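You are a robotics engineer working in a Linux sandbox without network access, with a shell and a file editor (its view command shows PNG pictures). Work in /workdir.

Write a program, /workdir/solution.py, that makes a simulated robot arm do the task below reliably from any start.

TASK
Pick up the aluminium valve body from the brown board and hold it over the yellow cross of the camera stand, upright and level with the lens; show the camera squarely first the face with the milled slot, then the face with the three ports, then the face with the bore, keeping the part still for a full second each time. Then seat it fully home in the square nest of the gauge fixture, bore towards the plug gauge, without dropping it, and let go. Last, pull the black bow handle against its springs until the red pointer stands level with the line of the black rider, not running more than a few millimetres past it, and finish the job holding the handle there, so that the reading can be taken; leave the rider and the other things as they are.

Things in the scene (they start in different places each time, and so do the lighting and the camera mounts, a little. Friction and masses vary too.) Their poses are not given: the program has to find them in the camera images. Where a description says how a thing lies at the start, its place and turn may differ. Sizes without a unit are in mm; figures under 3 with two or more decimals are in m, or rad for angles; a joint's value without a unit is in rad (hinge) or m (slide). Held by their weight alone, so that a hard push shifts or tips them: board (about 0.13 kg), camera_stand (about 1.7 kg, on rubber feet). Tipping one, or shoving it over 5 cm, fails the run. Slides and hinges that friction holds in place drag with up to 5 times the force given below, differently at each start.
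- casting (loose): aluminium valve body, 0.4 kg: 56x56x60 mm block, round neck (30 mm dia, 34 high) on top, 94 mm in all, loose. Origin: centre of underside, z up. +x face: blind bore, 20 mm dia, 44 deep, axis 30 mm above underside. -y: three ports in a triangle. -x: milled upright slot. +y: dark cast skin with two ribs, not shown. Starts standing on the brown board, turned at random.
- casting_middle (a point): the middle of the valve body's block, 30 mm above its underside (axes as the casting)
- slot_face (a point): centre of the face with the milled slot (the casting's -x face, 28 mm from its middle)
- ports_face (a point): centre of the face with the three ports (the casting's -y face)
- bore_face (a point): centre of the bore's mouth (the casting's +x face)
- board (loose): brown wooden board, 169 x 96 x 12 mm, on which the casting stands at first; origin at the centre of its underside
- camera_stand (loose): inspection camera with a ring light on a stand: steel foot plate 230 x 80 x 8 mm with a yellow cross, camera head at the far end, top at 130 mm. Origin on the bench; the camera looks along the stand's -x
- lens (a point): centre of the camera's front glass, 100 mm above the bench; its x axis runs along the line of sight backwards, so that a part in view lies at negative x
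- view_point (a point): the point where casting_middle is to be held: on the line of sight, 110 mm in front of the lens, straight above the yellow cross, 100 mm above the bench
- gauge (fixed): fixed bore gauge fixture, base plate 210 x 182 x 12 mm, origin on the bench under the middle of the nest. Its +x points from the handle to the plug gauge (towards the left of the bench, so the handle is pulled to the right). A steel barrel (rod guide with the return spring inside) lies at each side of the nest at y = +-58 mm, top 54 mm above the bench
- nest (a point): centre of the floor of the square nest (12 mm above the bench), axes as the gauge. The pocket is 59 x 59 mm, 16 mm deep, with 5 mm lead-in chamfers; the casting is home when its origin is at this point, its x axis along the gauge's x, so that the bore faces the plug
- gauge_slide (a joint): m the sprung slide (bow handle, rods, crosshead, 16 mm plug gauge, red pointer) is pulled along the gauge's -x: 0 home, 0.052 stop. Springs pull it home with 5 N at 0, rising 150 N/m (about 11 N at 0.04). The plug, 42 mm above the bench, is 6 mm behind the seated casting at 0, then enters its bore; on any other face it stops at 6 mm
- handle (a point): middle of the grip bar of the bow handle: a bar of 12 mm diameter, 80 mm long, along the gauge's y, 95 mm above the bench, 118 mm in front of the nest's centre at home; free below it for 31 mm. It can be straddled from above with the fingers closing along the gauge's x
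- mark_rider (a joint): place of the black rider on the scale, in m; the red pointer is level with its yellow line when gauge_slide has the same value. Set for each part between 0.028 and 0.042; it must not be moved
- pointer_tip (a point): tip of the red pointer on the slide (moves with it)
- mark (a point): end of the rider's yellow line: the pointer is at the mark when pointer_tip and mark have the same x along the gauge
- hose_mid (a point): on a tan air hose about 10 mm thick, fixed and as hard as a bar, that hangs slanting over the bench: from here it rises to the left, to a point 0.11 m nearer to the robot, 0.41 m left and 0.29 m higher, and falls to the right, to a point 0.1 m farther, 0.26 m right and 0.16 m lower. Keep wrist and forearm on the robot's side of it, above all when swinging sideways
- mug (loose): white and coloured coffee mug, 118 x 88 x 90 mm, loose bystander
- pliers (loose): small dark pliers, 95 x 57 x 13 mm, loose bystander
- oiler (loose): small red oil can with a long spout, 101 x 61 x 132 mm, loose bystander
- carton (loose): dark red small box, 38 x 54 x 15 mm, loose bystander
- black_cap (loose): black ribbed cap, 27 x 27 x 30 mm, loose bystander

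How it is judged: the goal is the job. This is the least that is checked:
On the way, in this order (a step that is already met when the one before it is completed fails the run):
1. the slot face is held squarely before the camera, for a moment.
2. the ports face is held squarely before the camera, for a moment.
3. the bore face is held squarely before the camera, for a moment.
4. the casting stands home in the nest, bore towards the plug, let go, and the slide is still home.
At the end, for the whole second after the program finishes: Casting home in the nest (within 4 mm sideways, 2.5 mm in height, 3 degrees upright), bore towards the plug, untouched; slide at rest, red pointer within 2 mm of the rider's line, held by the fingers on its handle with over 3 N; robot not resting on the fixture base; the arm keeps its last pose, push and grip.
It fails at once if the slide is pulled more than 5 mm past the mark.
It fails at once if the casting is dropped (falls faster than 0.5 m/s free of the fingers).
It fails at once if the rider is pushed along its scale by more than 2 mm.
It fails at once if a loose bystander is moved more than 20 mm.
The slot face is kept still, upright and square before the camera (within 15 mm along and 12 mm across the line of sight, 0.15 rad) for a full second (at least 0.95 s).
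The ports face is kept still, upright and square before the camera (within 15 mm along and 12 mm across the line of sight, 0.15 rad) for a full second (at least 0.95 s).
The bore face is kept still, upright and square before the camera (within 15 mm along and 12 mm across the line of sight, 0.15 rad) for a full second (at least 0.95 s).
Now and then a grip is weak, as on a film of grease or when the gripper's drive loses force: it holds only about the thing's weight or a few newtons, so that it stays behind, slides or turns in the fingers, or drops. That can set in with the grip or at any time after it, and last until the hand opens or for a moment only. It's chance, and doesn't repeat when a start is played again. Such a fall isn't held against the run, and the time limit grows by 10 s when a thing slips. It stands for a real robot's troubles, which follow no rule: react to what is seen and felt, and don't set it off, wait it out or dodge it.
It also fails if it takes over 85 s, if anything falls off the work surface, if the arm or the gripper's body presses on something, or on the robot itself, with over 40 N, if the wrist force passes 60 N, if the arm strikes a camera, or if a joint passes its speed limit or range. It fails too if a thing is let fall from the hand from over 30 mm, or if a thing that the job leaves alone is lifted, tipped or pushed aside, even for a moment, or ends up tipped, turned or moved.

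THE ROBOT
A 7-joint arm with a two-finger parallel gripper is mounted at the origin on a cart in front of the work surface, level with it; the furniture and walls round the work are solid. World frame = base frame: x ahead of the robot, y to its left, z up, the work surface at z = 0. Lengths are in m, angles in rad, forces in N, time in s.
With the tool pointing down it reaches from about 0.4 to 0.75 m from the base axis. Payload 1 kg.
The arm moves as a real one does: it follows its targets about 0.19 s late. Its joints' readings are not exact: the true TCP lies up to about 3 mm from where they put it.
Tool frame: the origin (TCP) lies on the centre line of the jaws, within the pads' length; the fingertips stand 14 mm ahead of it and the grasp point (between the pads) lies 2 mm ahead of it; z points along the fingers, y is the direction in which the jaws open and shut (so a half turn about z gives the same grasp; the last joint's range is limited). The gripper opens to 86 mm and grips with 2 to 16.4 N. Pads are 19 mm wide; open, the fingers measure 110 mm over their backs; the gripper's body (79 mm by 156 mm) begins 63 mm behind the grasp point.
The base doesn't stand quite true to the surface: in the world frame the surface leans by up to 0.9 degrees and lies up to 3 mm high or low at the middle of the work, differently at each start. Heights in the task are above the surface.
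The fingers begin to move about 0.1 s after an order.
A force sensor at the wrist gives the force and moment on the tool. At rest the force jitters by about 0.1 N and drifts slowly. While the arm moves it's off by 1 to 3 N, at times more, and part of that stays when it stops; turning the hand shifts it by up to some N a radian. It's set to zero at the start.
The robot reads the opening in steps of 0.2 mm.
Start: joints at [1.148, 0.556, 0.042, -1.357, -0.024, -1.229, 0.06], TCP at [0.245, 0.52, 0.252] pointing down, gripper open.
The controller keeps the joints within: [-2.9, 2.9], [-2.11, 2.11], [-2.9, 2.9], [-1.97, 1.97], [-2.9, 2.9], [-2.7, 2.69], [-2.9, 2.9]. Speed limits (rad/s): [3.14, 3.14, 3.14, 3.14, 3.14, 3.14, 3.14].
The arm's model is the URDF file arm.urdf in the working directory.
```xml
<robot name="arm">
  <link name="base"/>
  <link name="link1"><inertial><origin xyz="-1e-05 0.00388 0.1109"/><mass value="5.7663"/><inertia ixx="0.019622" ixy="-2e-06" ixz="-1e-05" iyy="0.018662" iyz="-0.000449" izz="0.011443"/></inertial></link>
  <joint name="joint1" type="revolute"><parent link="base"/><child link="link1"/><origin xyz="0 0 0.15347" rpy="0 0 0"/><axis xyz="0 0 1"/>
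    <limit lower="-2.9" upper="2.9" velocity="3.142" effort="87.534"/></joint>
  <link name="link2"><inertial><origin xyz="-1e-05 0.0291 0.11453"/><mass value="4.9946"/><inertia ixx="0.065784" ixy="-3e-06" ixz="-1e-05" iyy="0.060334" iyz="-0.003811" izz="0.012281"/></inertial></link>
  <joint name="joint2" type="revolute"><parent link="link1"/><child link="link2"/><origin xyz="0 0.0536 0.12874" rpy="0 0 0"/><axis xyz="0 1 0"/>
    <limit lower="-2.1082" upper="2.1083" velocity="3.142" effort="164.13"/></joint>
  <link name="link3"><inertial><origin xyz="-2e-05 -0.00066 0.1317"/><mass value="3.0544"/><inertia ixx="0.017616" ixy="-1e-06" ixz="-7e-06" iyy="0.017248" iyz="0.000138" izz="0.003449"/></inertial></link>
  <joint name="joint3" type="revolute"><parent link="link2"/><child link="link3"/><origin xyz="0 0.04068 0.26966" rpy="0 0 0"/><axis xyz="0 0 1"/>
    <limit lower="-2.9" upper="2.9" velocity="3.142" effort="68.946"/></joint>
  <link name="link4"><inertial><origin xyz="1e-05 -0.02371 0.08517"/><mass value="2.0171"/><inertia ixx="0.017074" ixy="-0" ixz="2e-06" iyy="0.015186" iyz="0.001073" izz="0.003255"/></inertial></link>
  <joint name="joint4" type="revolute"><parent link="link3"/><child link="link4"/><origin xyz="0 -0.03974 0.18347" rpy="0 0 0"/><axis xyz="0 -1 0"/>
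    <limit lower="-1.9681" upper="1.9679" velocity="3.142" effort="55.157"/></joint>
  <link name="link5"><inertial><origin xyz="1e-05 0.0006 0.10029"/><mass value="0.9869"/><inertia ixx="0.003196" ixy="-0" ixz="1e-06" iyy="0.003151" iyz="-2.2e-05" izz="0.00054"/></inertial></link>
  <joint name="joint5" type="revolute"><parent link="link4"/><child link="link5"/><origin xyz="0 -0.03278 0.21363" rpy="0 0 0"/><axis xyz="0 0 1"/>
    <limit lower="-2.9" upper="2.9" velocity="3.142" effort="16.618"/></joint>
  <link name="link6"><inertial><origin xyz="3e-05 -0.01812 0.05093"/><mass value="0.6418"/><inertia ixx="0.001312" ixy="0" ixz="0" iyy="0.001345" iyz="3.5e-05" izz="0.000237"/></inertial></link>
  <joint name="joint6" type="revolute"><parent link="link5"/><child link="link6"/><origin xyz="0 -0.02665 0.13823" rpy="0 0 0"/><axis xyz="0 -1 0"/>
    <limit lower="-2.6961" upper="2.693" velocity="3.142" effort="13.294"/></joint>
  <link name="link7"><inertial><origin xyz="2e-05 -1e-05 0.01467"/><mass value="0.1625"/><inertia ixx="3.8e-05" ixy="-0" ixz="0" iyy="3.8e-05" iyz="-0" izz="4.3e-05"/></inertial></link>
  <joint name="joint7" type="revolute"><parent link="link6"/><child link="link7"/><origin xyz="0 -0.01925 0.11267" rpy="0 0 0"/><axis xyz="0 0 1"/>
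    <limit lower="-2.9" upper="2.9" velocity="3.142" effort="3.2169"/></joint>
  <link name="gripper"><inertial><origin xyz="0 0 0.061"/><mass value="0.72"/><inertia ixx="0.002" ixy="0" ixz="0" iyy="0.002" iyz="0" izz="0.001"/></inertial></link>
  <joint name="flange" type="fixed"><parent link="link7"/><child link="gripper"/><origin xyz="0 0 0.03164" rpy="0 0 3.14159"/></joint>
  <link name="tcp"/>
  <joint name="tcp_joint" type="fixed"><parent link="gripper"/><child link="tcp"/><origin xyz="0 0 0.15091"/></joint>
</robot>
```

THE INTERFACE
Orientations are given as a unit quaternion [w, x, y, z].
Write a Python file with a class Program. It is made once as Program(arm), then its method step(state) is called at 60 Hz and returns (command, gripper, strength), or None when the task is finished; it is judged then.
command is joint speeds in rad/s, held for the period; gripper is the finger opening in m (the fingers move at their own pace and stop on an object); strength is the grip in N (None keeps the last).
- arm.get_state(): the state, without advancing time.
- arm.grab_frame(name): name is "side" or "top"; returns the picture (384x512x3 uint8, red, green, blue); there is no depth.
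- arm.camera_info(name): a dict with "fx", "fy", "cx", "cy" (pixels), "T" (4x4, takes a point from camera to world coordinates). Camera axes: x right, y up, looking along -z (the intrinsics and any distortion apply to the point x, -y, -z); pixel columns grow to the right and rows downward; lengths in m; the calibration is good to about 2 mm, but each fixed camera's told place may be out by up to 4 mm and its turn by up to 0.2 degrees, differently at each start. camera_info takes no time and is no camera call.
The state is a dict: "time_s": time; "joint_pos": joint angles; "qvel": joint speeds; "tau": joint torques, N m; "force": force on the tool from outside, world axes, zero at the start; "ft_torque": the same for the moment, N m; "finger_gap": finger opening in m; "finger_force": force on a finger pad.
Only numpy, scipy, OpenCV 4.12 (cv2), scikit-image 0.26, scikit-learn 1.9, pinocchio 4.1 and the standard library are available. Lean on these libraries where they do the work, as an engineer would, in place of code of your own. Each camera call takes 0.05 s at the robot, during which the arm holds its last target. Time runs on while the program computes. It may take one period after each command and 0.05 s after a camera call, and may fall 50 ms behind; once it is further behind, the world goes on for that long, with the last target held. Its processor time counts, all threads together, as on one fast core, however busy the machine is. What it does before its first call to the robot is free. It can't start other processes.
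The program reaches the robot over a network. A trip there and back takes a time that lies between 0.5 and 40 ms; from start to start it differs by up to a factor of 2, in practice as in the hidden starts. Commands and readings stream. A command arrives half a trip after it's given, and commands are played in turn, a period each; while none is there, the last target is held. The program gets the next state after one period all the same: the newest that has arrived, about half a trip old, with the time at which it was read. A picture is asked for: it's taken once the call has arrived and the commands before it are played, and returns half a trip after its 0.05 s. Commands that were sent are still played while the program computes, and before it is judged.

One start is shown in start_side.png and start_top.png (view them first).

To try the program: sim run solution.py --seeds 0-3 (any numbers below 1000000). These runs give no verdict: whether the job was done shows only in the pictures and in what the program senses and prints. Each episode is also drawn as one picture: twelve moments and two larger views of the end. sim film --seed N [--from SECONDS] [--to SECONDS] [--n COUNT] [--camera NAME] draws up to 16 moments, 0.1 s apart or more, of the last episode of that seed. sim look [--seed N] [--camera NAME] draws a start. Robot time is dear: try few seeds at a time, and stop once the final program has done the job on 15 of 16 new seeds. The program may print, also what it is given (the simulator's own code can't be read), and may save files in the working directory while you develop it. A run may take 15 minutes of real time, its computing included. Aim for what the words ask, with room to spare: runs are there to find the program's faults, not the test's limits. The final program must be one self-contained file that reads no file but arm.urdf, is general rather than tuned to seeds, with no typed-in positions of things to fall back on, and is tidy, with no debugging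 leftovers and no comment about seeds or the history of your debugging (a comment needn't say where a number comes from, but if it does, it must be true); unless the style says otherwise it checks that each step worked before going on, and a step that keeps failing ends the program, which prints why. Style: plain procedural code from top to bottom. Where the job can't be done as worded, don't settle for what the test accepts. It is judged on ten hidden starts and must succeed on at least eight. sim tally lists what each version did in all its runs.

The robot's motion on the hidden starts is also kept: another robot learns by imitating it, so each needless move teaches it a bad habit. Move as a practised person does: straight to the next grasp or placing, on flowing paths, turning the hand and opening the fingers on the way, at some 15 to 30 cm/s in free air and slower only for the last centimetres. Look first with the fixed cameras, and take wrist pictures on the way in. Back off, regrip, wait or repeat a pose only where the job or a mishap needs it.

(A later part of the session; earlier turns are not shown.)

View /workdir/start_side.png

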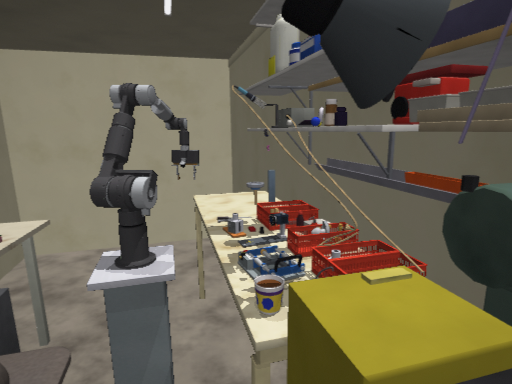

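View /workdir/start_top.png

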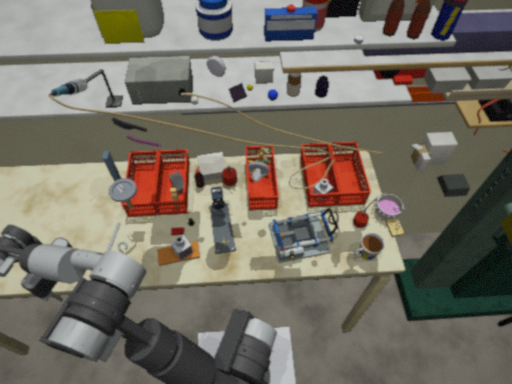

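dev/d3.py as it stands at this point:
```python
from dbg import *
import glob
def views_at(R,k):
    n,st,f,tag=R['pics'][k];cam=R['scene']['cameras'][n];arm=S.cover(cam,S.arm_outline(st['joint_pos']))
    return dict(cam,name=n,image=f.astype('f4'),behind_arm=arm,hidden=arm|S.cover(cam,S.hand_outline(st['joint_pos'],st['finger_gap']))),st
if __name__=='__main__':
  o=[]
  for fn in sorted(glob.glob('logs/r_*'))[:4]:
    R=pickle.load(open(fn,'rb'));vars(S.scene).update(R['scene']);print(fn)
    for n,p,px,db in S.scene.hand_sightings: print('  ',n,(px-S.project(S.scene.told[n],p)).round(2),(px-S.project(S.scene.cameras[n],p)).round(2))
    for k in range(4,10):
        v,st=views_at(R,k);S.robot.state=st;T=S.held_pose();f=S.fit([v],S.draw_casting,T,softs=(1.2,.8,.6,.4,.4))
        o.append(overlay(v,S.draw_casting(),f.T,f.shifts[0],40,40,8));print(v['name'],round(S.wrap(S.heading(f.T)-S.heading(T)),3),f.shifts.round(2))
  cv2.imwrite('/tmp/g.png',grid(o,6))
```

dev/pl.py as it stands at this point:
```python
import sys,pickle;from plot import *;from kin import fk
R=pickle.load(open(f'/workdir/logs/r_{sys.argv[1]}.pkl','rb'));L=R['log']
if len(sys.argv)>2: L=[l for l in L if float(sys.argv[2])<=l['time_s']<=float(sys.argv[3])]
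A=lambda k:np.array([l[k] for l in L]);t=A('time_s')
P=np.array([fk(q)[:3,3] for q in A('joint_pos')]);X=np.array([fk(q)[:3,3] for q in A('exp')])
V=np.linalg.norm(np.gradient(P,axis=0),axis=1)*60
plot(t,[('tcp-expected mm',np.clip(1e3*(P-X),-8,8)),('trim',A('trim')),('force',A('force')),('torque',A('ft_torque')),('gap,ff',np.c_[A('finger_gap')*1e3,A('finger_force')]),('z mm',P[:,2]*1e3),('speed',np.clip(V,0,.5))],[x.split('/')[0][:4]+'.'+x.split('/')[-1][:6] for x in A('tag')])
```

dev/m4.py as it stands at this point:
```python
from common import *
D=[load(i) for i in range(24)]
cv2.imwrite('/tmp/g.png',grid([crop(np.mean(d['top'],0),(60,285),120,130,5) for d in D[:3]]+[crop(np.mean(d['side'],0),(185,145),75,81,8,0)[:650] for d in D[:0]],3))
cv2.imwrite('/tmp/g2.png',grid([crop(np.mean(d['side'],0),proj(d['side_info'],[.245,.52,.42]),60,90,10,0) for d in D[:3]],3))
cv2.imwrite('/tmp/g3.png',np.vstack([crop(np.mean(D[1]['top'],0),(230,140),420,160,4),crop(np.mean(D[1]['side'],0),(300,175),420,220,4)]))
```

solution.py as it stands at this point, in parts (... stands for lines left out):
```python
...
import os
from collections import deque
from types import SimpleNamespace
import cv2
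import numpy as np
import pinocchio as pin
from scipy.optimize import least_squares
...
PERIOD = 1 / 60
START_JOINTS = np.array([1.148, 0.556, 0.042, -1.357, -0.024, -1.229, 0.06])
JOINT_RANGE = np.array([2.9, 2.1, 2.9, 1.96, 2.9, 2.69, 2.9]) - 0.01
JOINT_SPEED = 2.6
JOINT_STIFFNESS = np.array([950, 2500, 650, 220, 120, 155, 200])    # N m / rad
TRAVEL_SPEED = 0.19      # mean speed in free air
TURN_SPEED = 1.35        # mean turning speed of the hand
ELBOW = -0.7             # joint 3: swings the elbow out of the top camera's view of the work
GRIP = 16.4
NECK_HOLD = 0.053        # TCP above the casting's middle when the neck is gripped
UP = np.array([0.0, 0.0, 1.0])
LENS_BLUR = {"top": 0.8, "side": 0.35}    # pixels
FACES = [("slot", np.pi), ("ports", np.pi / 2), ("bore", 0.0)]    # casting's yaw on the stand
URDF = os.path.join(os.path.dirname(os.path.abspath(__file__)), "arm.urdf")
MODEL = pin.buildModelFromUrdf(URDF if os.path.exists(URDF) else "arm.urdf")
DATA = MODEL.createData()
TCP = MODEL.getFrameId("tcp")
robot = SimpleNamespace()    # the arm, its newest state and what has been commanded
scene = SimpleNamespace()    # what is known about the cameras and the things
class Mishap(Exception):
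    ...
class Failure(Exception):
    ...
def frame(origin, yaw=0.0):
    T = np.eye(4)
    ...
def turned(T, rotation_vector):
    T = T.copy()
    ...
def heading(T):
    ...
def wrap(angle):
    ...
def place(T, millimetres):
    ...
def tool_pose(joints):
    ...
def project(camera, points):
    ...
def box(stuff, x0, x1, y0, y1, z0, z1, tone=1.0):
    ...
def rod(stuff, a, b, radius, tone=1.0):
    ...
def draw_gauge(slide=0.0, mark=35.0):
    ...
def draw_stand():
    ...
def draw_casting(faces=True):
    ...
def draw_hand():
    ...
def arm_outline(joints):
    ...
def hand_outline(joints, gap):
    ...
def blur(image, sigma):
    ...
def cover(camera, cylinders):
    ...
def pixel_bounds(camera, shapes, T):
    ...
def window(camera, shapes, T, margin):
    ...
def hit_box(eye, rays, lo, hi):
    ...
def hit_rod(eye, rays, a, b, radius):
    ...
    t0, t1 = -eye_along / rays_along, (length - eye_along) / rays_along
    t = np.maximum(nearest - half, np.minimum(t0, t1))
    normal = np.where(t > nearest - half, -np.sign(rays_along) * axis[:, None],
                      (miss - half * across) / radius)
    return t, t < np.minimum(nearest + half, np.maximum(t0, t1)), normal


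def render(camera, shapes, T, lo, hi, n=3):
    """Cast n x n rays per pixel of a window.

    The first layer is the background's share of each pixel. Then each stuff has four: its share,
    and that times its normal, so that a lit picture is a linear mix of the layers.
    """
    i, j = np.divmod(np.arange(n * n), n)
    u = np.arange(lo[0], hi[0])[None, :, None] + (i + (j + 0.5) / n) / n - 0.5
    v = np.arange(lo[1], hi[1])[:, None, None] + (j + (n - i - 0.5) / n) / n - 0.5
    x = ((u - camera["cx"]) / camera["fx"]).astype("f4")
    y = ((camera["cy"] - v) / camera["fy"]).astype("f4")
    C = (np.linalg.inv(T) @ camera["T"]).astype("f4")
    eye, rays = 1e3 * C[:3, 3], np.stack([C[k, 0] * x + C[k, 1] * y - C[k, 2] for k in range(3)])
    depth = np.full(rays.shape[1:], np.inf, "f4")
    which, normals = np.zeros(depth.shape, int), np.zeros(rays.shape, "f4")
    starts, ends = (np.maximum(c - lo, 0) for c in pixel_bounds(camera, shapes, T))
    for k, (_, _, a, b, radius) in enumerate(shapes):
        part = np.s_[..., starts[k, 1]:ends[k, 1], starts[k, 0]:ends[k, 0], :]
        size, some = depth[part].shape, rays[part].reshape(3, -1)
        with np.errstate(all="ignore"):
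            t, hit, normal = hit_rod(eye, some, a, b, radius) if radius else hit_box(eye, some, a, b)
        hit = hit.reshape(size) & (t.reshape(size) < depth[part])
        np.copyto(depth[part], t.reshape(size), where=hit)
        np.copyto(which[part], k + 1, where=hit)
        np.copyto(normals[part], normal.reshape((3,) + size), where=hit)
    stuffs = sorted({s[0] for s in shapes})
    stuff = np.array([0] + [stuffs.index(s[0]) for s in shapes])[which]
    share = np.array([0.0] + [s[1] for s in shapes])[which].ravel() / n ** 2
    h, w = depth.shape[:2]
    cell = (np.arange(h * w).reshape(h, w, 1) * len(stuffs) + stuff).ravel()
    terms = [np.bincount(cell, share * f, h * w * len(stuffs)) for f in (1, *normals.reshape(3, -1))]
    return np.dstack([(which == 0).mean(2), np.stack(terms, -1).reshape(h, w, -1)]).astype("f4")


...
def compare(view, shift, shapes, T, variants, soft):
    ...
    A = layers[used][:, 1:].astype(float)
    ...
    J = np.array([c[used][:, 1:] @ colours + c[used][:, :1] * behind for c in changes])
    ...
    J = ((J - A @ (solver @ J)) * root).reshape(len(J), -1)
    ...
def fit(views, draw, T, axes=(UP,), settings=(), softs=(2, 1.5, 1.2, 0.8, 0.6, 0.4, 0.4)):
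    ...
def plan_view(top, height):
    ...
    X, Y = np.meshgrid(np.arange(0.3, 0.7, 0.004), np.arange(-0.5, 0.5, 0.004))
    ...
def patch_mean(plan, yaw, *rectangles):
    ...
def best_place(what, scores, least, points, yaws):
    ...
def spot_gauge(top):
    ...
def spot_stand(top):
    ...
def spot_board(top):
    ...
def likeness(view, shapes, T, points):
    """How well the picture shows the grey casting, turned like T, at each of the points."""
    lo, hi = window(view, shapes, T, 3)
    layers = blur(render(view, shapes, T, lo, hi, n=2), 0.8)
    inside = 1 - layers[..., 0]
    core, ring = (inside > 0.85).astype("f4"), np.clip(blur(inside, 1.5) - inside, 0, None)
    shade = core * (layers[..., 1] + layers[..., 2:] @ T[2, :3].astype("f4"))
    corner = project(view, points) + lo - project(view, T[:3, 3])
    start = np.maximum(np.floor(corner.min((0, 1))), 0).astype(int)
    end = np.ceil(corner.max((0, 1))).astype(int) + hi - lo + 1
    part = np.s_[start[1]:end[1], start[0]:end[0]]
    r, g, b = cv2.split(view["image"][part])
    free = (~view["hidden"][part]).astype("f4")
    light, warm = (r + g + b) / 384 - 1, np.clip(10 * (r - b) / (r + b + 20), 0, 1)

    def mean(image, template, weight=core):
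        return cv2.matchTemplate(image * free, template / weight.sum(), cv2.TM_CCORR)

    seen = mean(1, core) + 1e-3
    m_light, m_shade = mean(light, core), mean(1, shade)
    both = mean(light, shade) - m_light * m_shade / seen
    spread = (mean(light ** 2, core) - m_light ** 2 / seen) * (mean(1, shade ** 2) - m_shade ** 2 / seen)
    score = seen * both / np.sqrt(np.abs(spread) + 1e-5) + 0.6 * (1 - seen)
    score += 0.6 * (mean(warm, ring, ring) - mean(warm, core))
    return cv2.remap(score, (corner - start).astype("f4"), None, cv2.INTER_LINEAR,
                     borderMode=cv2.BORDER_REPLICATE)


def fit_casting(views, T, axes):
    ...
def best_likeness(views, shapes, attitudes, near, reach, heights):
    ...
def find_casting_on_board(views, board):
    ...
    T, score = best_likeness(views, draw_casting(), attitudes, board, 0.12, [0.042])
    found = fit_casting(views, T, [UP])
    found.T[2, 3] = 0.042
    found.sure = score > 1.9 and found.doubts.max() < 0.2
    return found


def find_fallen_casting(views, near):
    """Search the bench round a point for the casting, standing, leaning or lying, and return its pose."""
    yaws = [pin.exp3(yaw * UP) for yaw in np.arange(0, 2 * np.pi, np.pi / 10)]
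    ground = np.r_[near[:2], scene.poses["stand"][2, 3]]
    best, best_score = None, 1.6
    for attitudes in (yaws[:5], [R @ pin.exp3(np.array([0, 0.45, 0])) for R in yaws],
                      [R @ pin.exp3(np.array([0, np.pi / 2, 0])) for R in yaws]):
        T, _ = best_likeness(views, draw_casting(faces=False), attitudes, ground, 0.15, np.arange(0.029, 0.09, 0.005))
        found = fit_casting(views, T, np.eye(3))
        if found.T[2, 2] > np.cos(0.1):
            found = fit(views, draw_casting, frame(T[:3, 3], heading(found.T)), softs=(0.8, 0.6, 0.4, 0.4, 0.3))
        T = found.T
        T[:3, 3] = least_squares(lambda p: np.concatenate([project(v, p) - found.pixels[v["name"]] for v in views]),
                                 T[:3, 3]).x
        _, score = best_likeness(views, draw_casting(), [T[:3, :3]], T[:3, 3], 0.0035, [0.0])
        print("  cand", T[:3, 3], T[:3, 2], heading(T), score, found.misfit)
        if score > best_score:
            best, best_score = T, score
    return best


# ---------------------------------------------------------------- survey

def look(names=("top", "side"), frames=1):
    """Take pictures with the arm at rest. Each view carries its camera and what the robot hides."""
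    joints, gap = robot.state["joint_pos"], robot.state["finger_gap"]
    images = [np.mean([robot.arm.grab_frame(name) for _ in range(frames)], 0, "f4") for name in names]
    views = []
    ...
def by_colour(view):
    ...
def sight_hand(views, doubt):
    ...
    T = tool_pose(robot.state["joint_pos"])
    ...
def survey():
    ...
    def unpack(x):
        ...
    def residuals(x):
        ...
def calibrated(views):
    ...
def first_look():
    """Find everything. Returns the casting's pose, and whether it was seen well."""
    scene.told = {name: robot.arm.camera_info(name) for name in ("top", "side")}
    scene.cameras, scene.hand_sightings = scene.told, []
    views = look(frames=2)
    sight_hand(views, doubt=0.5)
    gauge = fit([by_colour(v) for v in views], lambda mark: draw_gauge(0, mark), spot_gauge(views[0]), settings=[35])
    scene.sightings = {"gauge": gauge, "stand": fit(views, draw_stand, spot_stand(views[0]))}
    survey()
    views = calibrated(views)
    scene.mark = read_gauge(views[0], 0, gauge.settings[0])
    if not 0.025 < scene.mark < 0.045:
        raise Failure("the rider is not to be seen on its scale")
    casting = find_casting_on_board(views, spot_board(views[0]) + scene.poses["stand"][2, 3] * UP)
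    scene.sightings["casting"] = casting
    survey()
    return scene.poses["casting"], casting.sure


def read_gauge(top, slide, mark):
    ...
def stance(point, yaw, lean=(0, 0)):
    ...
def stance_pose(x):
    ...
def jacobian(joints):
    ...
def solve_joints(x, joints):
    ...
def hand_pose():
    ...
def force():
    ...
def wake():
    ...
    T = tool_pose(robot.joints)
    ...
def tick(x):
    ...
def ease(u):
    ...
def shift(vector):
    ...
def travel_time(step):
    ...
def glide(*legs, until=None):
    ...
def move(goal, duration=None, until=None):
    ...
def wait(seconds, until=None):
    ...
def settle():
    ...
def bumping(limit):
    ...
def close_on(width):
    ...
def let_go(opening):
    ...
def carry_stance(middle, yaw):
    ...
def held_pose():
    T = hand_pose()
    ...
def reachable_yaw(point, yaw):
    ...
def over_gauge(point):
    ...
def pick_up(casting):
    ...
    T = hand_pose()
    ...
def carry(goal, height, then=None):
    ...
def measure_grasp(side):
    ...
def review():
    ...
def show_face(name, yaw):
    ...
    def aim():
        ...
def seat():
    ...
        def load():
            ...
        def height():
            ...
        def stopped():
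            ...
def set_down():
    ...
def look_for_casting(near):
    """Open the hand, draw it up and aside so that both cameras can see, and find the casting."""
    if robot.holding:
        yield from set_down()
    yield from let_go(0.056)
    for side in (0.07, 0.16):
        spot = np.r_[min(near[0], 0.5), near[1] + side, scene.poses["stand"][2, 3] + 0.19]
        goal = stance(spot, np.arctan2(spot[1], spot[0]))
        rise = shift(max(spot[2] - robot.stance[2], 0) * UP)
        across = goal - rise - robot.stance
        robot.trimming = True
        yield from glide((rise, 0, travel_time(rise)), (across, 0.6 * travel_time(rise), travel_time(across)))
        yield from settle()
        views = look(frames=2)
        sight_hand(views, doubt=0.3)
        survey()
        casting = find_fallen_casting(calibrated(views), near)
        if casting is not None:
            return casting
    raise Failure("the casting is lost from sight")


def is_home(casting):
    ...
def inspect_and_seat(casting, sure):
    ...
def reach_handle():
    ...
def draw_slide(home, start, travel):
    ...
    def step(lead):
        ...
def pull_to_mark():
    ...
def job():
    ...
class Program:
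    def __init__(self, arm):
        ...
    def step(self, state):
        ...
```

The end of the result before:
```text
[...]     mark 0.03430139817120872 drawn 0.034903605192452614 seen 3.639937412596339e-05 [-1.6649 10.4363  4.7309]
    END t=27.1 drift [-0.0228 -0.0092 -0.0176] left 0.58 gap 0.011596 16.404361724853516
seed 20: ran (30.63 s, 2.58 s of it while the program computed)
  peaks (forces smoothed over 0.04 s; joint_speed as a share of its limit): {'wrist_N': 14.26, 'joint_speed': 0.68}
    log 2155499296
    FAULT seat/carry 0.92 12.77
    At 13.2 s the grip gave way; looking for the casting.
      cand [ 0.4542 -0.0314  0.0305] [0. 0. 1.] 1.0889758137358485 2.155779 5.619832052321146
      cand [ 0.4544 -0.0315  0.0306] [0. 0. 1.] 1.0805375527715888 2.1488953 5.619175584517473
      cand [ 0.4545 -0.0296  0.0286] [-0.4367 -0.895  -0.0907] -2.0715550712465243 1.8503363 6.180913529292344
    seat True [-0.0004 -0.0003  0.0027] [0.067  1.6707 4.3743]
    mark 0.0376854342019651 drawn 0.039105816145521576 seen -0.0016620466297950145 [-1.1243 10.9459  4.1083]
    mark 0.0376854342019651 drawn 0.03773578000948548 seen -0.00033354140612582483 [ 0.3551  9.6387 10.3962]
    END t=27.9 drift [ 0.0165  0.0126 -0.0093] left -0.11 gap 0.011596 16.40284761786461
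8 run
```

```bash
cd /workdir && cat > dev/d5.py <<'E'
from d3 import *
o=[]
for id in sys.argv[1:]:
    R=pickle.load(open(f'logs/r_{id}.pkl','rb'));P=R['pics'];ks=[k for k,p in enumerate(P) if 'look_for' in p[3]]
    c=R['scene']['poses']['gauge'][:3,3]+[-.02,.1,.04]
    for k in (ks[0],ks[2]):
        v,st=views_at(R,k);x=crop(v['image'],S.project(v,c),*((95,76,5) if v['name']=='top' else (95,76,5)));cv2.putText(x,id,(3,15),0,.5,(0,0,255));o.append(x)
cv2.imwrite('/tmp/g.png',grid(o,4))
E
python3 dev/d5.py 2092894862 2092897615 2092919691 2092933074 2137264836 2146109017 2151898096 2155499296
```

View /tmp/g.png

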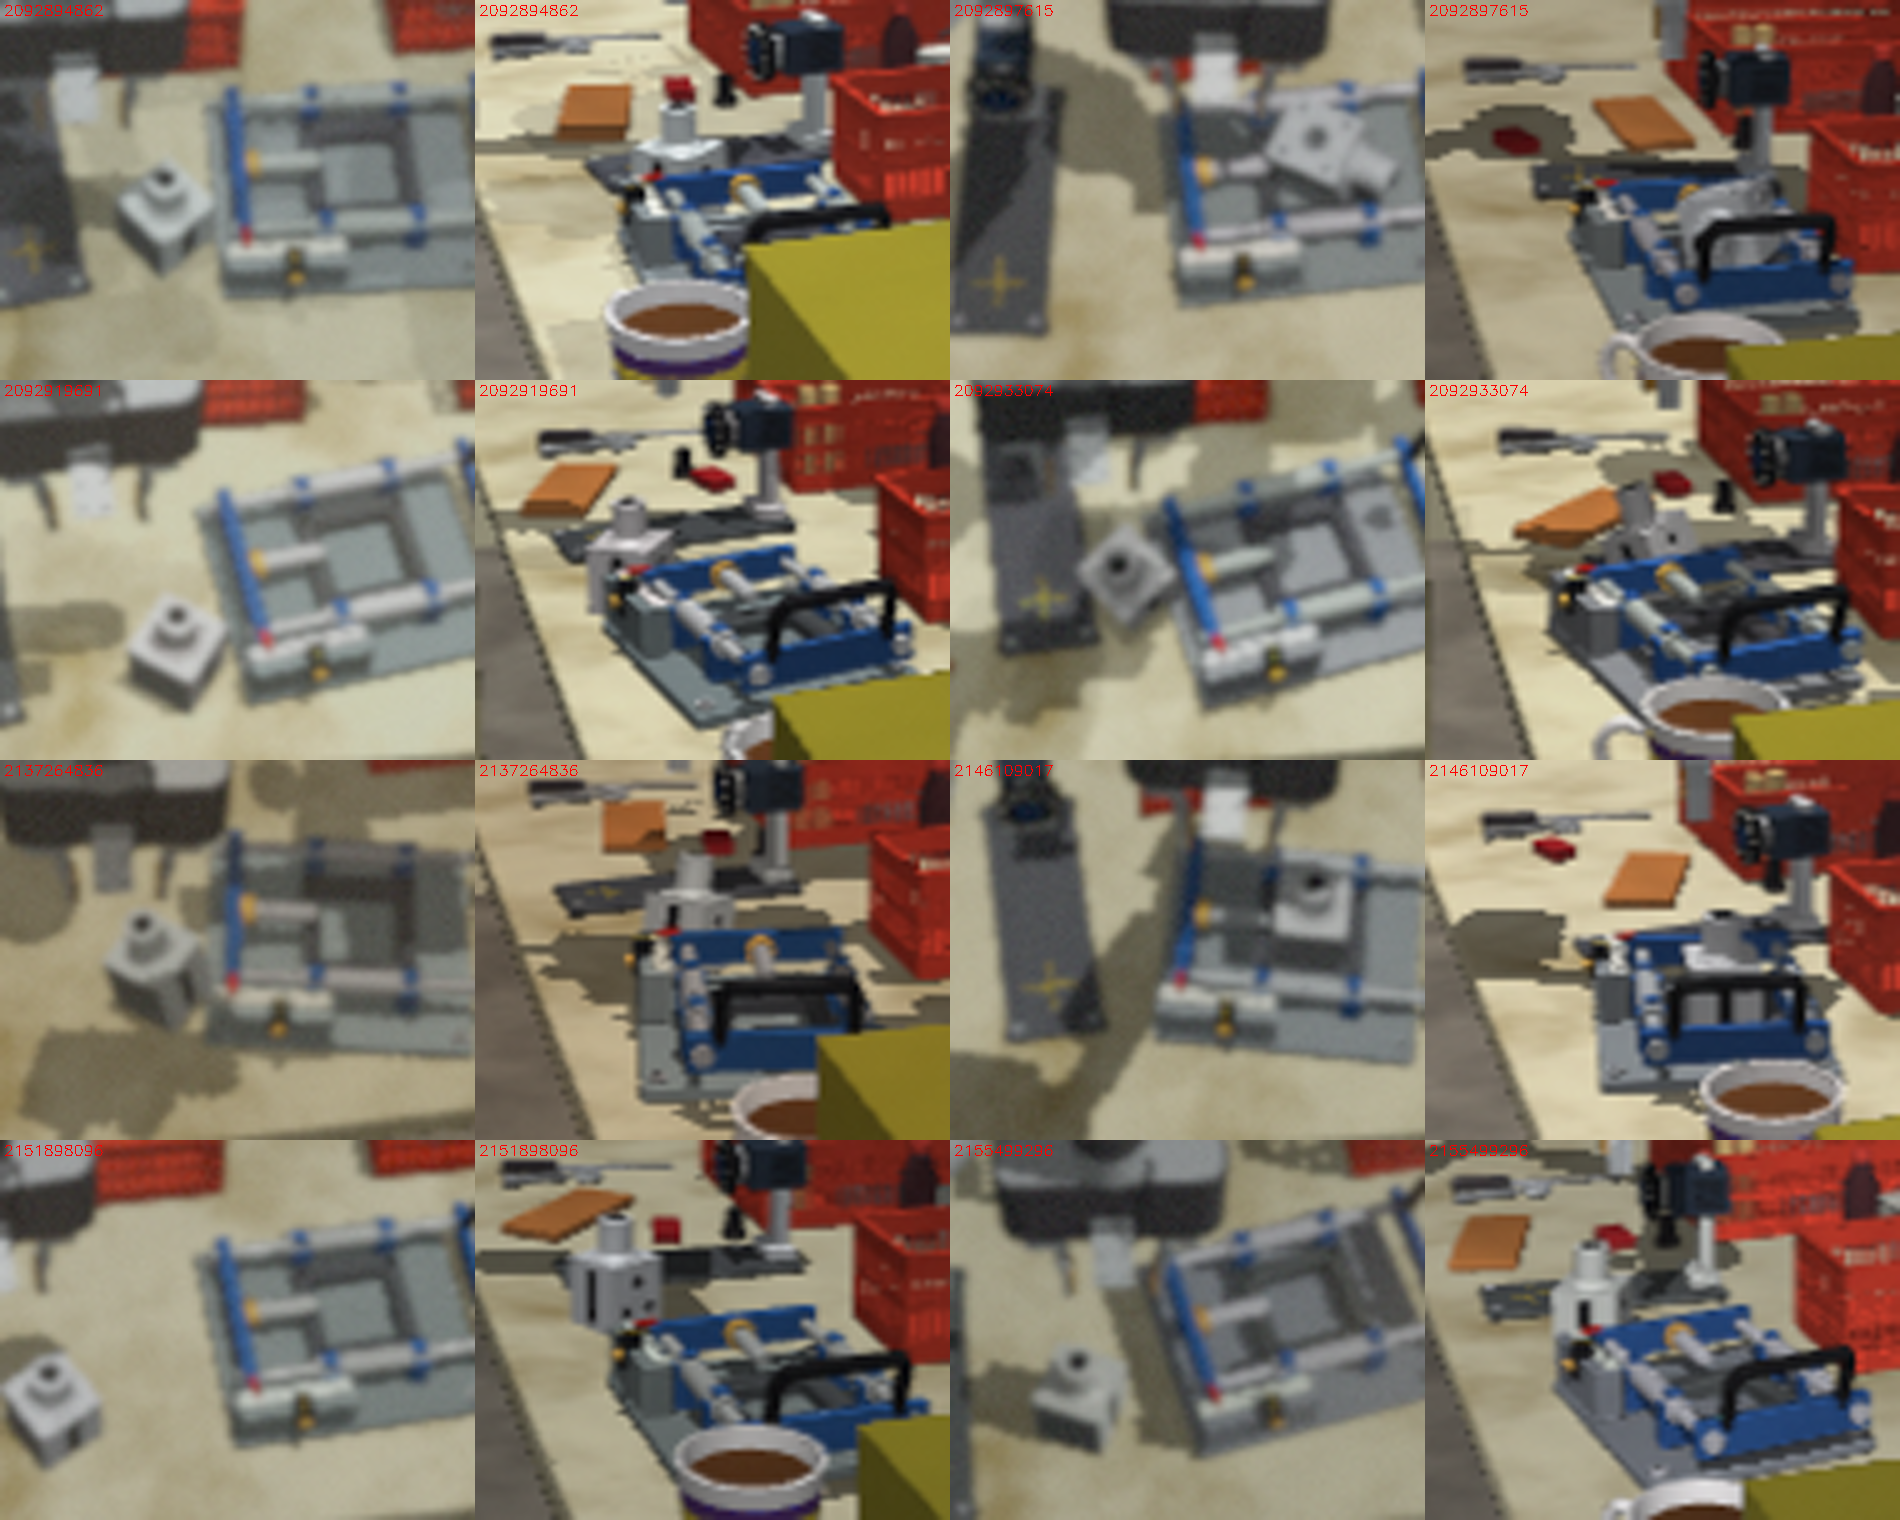

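```bash
cd /workdir && python3 - <<'E'
s=open('solution.py').read()
# split the renderer
s=s.replace('''def render(camera, shapes, T, lo, hi, n=3):
    """Cast n x n rays per pixel of a window.

    The first layer is the background's share of each pixel. Then each stuff has four: its share,
    and that times its normal, so that a lit picture is a linear mix of the layers.
    """
''','''def cast_rays(camera, shapes, T, lo, hi, n):
    """For n x n rays per pixel of a window: the depth in mm, the shape hit (0: none) and its normal."""
''')
s=s.replace('''    stuffs = sorted({s[0] for s in shapes})
''','''    return depth, which, normals


def render(camera, shapes, T, lo, hi, n=3):
    """Layers of which any lit picture of the drawing is a linear mix.

    The first is the background's share of each pixel. Then each stuff has four: its share, and
    that times the three components of its normal.
    """
    depth, which, normals = cast_rays(camera, shapes, T, lo, hi, n)
    stuffs = sorted({s[0] for s in shapes})
''')
s=s.replace('''    score += 0.6 * (mean(warm, ring, ring) - mean(warm, core))
''','''    score += 0.6 * (mean(warm, ring, ring) - mean(warm, core))
    if "unchanged" in view:
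        score -= 0.8 * mean(view["unchanged"][part], core)
''')
a=s.index('def find_fallen_casting');b=s.index('# ---------------------------------------------------------------- survey')
s=s[:a]+'''def mask_fixtures(view, point):
    """Hide, too, those parts of the gauge and the stand that are in front of a casting at the point."""
    hidden = view["hidden"].copy()
    distance = 1e3 * (view["T"][:3, 3] - point) @ view["T"][:3, 2]
    for thing, shapes in (("gauge", draw_gauge(0, 1e3 * scene.mark)), ("stand", draw_stand())):
        lo, hi = window(view, shapes, scene.poses[thing], 0)
        depth = cast_rays(view, shapes, scene.poses[thing], lo, hi, 2)[0]
        hidden[lo[1]:hi[1], lo[0]:hi[0]] |= depth.min(2) < distance - 25
    return dict(view, hidden=hidden)


def mark_unchanged(view):
    """Note the pixels that look as they did at first: the casting can't have come to lie there."""
    first = scene.first_views[view["name"]]
    unchanged = np.clip(1.3 - np.abs(blur(view["image"] - first["image"], 0.7)).max(2) / 20, 0, 1)
    lo, hi = window(view, draw_casting(), scene.poses["casting"], 0)
    unchanged[lo[1]:hi[1], lo[0]:hi[0]] = 0
    return dict(view, unchanged=unchanged * ~first["hidden"])


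def find_loose_casting(views, near):
    """Search round a point for the casting, standing, leaning or lying. Returns its pose or None."""
    views = [mark_unchanged(view) for view in views]
    ground = np.r_[near[:2], scene.poses["stand"][2, 3]]
    best, best_score = None, 1.5
    for tilt, count in ((0, 5), (0.4, 20), (np.pi / 2, 20)):
        attitudes = [pin.rpy.rpyToMatrix(0, tilt, k * np.pi / 10) for k in range(count)]
        T, _ = best_likeness([mask_fixtures(view, ground + 0.04 * UP) for view in views], draw_casting(faces=False),
                             attitudes, ground, 0.13, np.arange(0.029, 0.08, 0.005))
        open_views = [mask_fixtures(view, T[:3, 3]) for view in views]
        found = fit_casting(open_views, T, np.eye(3))
        if found.T[2, 2] > np.cos(0.1):
            found = fit_casting(open_views, frame(T[:3, 3], heading(found.T)), [UP])
        T = found.T
        T[:3, 3] = least_squares(lambda p: np.concatenate([project(v, p) - found.pixels[v["name"]] for v in views]),
                                 T[:3, 3]).x
        _, score = best_likeness(open_views, draw_casting(), [T[:3, :3]], T[:3, 3], 0.0035, [0.0])
        print("  cand", T[:3, 3], T[:3, 2], heading(T), score, found.misfit)
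        if score > best_score:
            best, best_score = T, score
        if best_score > 2.3:
            break
    return best


'''+s[b:]
s=s.replace("find_fallen_casting","find_loose_casting")
s=s.replace('''    views = calibrated(views)
    scene.mark''','''    views = calibrated(views)
    scene.first_views = {view["name"]: view for view in views}
    scene.mark''')
open('solution.py','w').write(s)
E
cat > dev/d6.py <<'E'
from d3 import *
import time
np.set_printoptions(precision=3,suppress=True)
o=[]
for id in sys.argv[1:]:
    R=pickle.load(open(f'logs/r_{id}.pkl','rb'));P=R['pics'];ks=[k for k,p in enumerate(P) if 'look_for' in p[3]];vars(S.scene).update(R['scene'])
    def two(k): v,st=views_at(R,k);v['image']=(v['image']+views_at(R,k+1)[0]['image'])/2;return v
    S.scene.first_views={'top':two(0),'side':two(2)}
    V=[two(ks[0]),two(ks[2])];l=[l for l in R['log'] if 'look_for' in l['tag']][0];near=S.tool_pose(l['joint_pos'])[:3,3];print(id,near)
    t=time.time();T=S.find_loose_casting(V,near);print(time.time()-t)
    if T is None: T=S.frame(near-[0,0,.12])
    o+=[overlay(v,S.draw_casting(),T,(0,0),40,40,8) for v in V]
cv2.imwrite('/tmp/g.png',grid(o,6))
E
export OMP_NUM_THREADS=1 OPENBLAS_NUM_THREADS=1; python3 dev/d6.py 2092894862 2092897615 2092919691 2092933074 2137264836 2146109017 2151898096 2155499296 1932317024 1688495564; python3 dev/pl.py 2092933074 16 29
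```

View /tmp/g.png

View /tmp/p.png

```text
2092894862 [ 0.5   -0.092  0.166]
  cand [ 0.489 -0.084  0.029] [0. 0. 1.] 0.633065451834537 2.2108622 5.530829447594938
  cand [ 0.493 -0.075  0.037] [-0.149 -0.276  0.949] -0.6789771265479749 1.7264924 6.265583343543428
  cand [ 0.489 -0.083  0.028] [ 0.813  0.579 -0.054] -2.2893331019010286 1.7458546 6.173835338098794
1.1249842643737793
2092897615 [ 0.521 -0.149  0.165]
  cand [ 0.532 -0.153  0.026] [ 0.112 -0.255  0.96 ] 1.1525727511190815 1.22468 6.116363282988275
  cand [ 0.532 -0.162  0.022] [0.142 0.037 0.989] 1.2776355017411087 1.2903883 6.087246628258074
  cand [ 0.52  -0.171  0.047] [ 0.999 -0.051  0.009] -1.6892071466980283 1.206955 6.208997755229621
1.0133731365203857
2092919691 [ 0.457 -0.056  0.16 ]
  cand [ 0.416 -0.038  0.027] [0. 0. 1.] 0.9779420978297553 2.2395747 5.532297904104452
  cand [ 0.416 -0.037  0.026] [0. 0. 1.] -2.1611721324791606 2.1909013 5.677396799307075
  cand [ 0.416 -0.036  0.027] [0.552 0.834 0.002] 2.34265558148933 1.849807 6.0188249156831315
1.2228975296020508
2092933074 [ 0.488 -0.073  0.17 ]
  cand [ 0.411 -0.105  0.024] [ 0.108 -0.084  0.991] 1.7114507905869234 0.9897647 6.340378531490455
  cand [ 0.412 -0.111  0.026] [ 0.248 -0.392  0.886] 1.624354376947541 0.9027386 6.436627621839246
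  cand [ 0.408 -0.109  0.026] [ 0.038 -0.993 -0.109] -3.0948335965010494 0.9542392 6.323778770396791
1.0422885417938232
2137264836 [ 0.459 -0.128  0.16 ]
  cand [ 0.46  -0.086  0.034] [0.136 0.117 0.984] 0.9717757782635793 1.9294024 5.528536179777566
  cand [ 0.458 -0.09   0.035] [0.176 0.172 0.969] 0.8962339392932409 2.033801 5.371305101658816
  cand [ 0.457 -0.091  0.038] [-0.517 -0.832  0.202] 0.7101231961501938 1.4027271 6.017549025415375
1.0736119747161865
2146109017 [ 0.501 -0.171  0.142]
  cand [ 0.498 -0.177  0.041] [0.057 0.11  0.992] 1.368290132424757 1.4462962 6.044654207764628
  cand [ 0.49  -0.173  0.041] [0.244 0.038 0.969] 1.3363751826463761 1.2892423 6.320910119561972
  cand [ 0.497 -0.181  0.04 ] [ 0.182  0.967 -0.181] 1.2697311457301186 1.2375307 6.146660963675205
1.0455245971679688
2151898096 [ 0.463 -0.037  0.166]
  cand [0.435 0.002 0.029] [0. 0. 1.] 0.5499334731069657 2.6485767 5.229387441522737
0.33919382095336914
2155499296 [ 0.472 -0.131  0.168]
  cand [ 0.454 -0.031  0.031] [0. 0. 1.] 1.0852303293123058 2.0291405 5.222885098640308
  cand [ 0.454 -0.032  0.031] [0. 0. 1.] 1.0804917050381178 2.0322237 5.2128132477192
  cand [ 0.455 -0.031  0.031] [0.489 0.871 0.041] -2.5175309240668353 1.7578297 5.775358769173545
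1.2069168090820312
1932317024 [0.481 0.224 0.124]
  cand [0.478 0.223 0.044] [0. 0. 1.] 1.6113192071519913 2.8668447 5.835344932799251
0.3077704906463623
1688495564 [0.458 0.063 0.155]
  cand [0.473 0.065 0.04 ] [0. 0. 1.] -1.0325266286715569 1.9326327 5.473341241371582
  cand [0.472 0.064 0.042] [ 0.064 -0.117  0.991] -2.5173154583183526 1.5172547 5.927464207732102
  cand [0.474 0.064 0.041] [ 0.676  0.737 -0.012] -0.5660582059143868 1.4178379 5.898961379168023
1.1275923252105713
```

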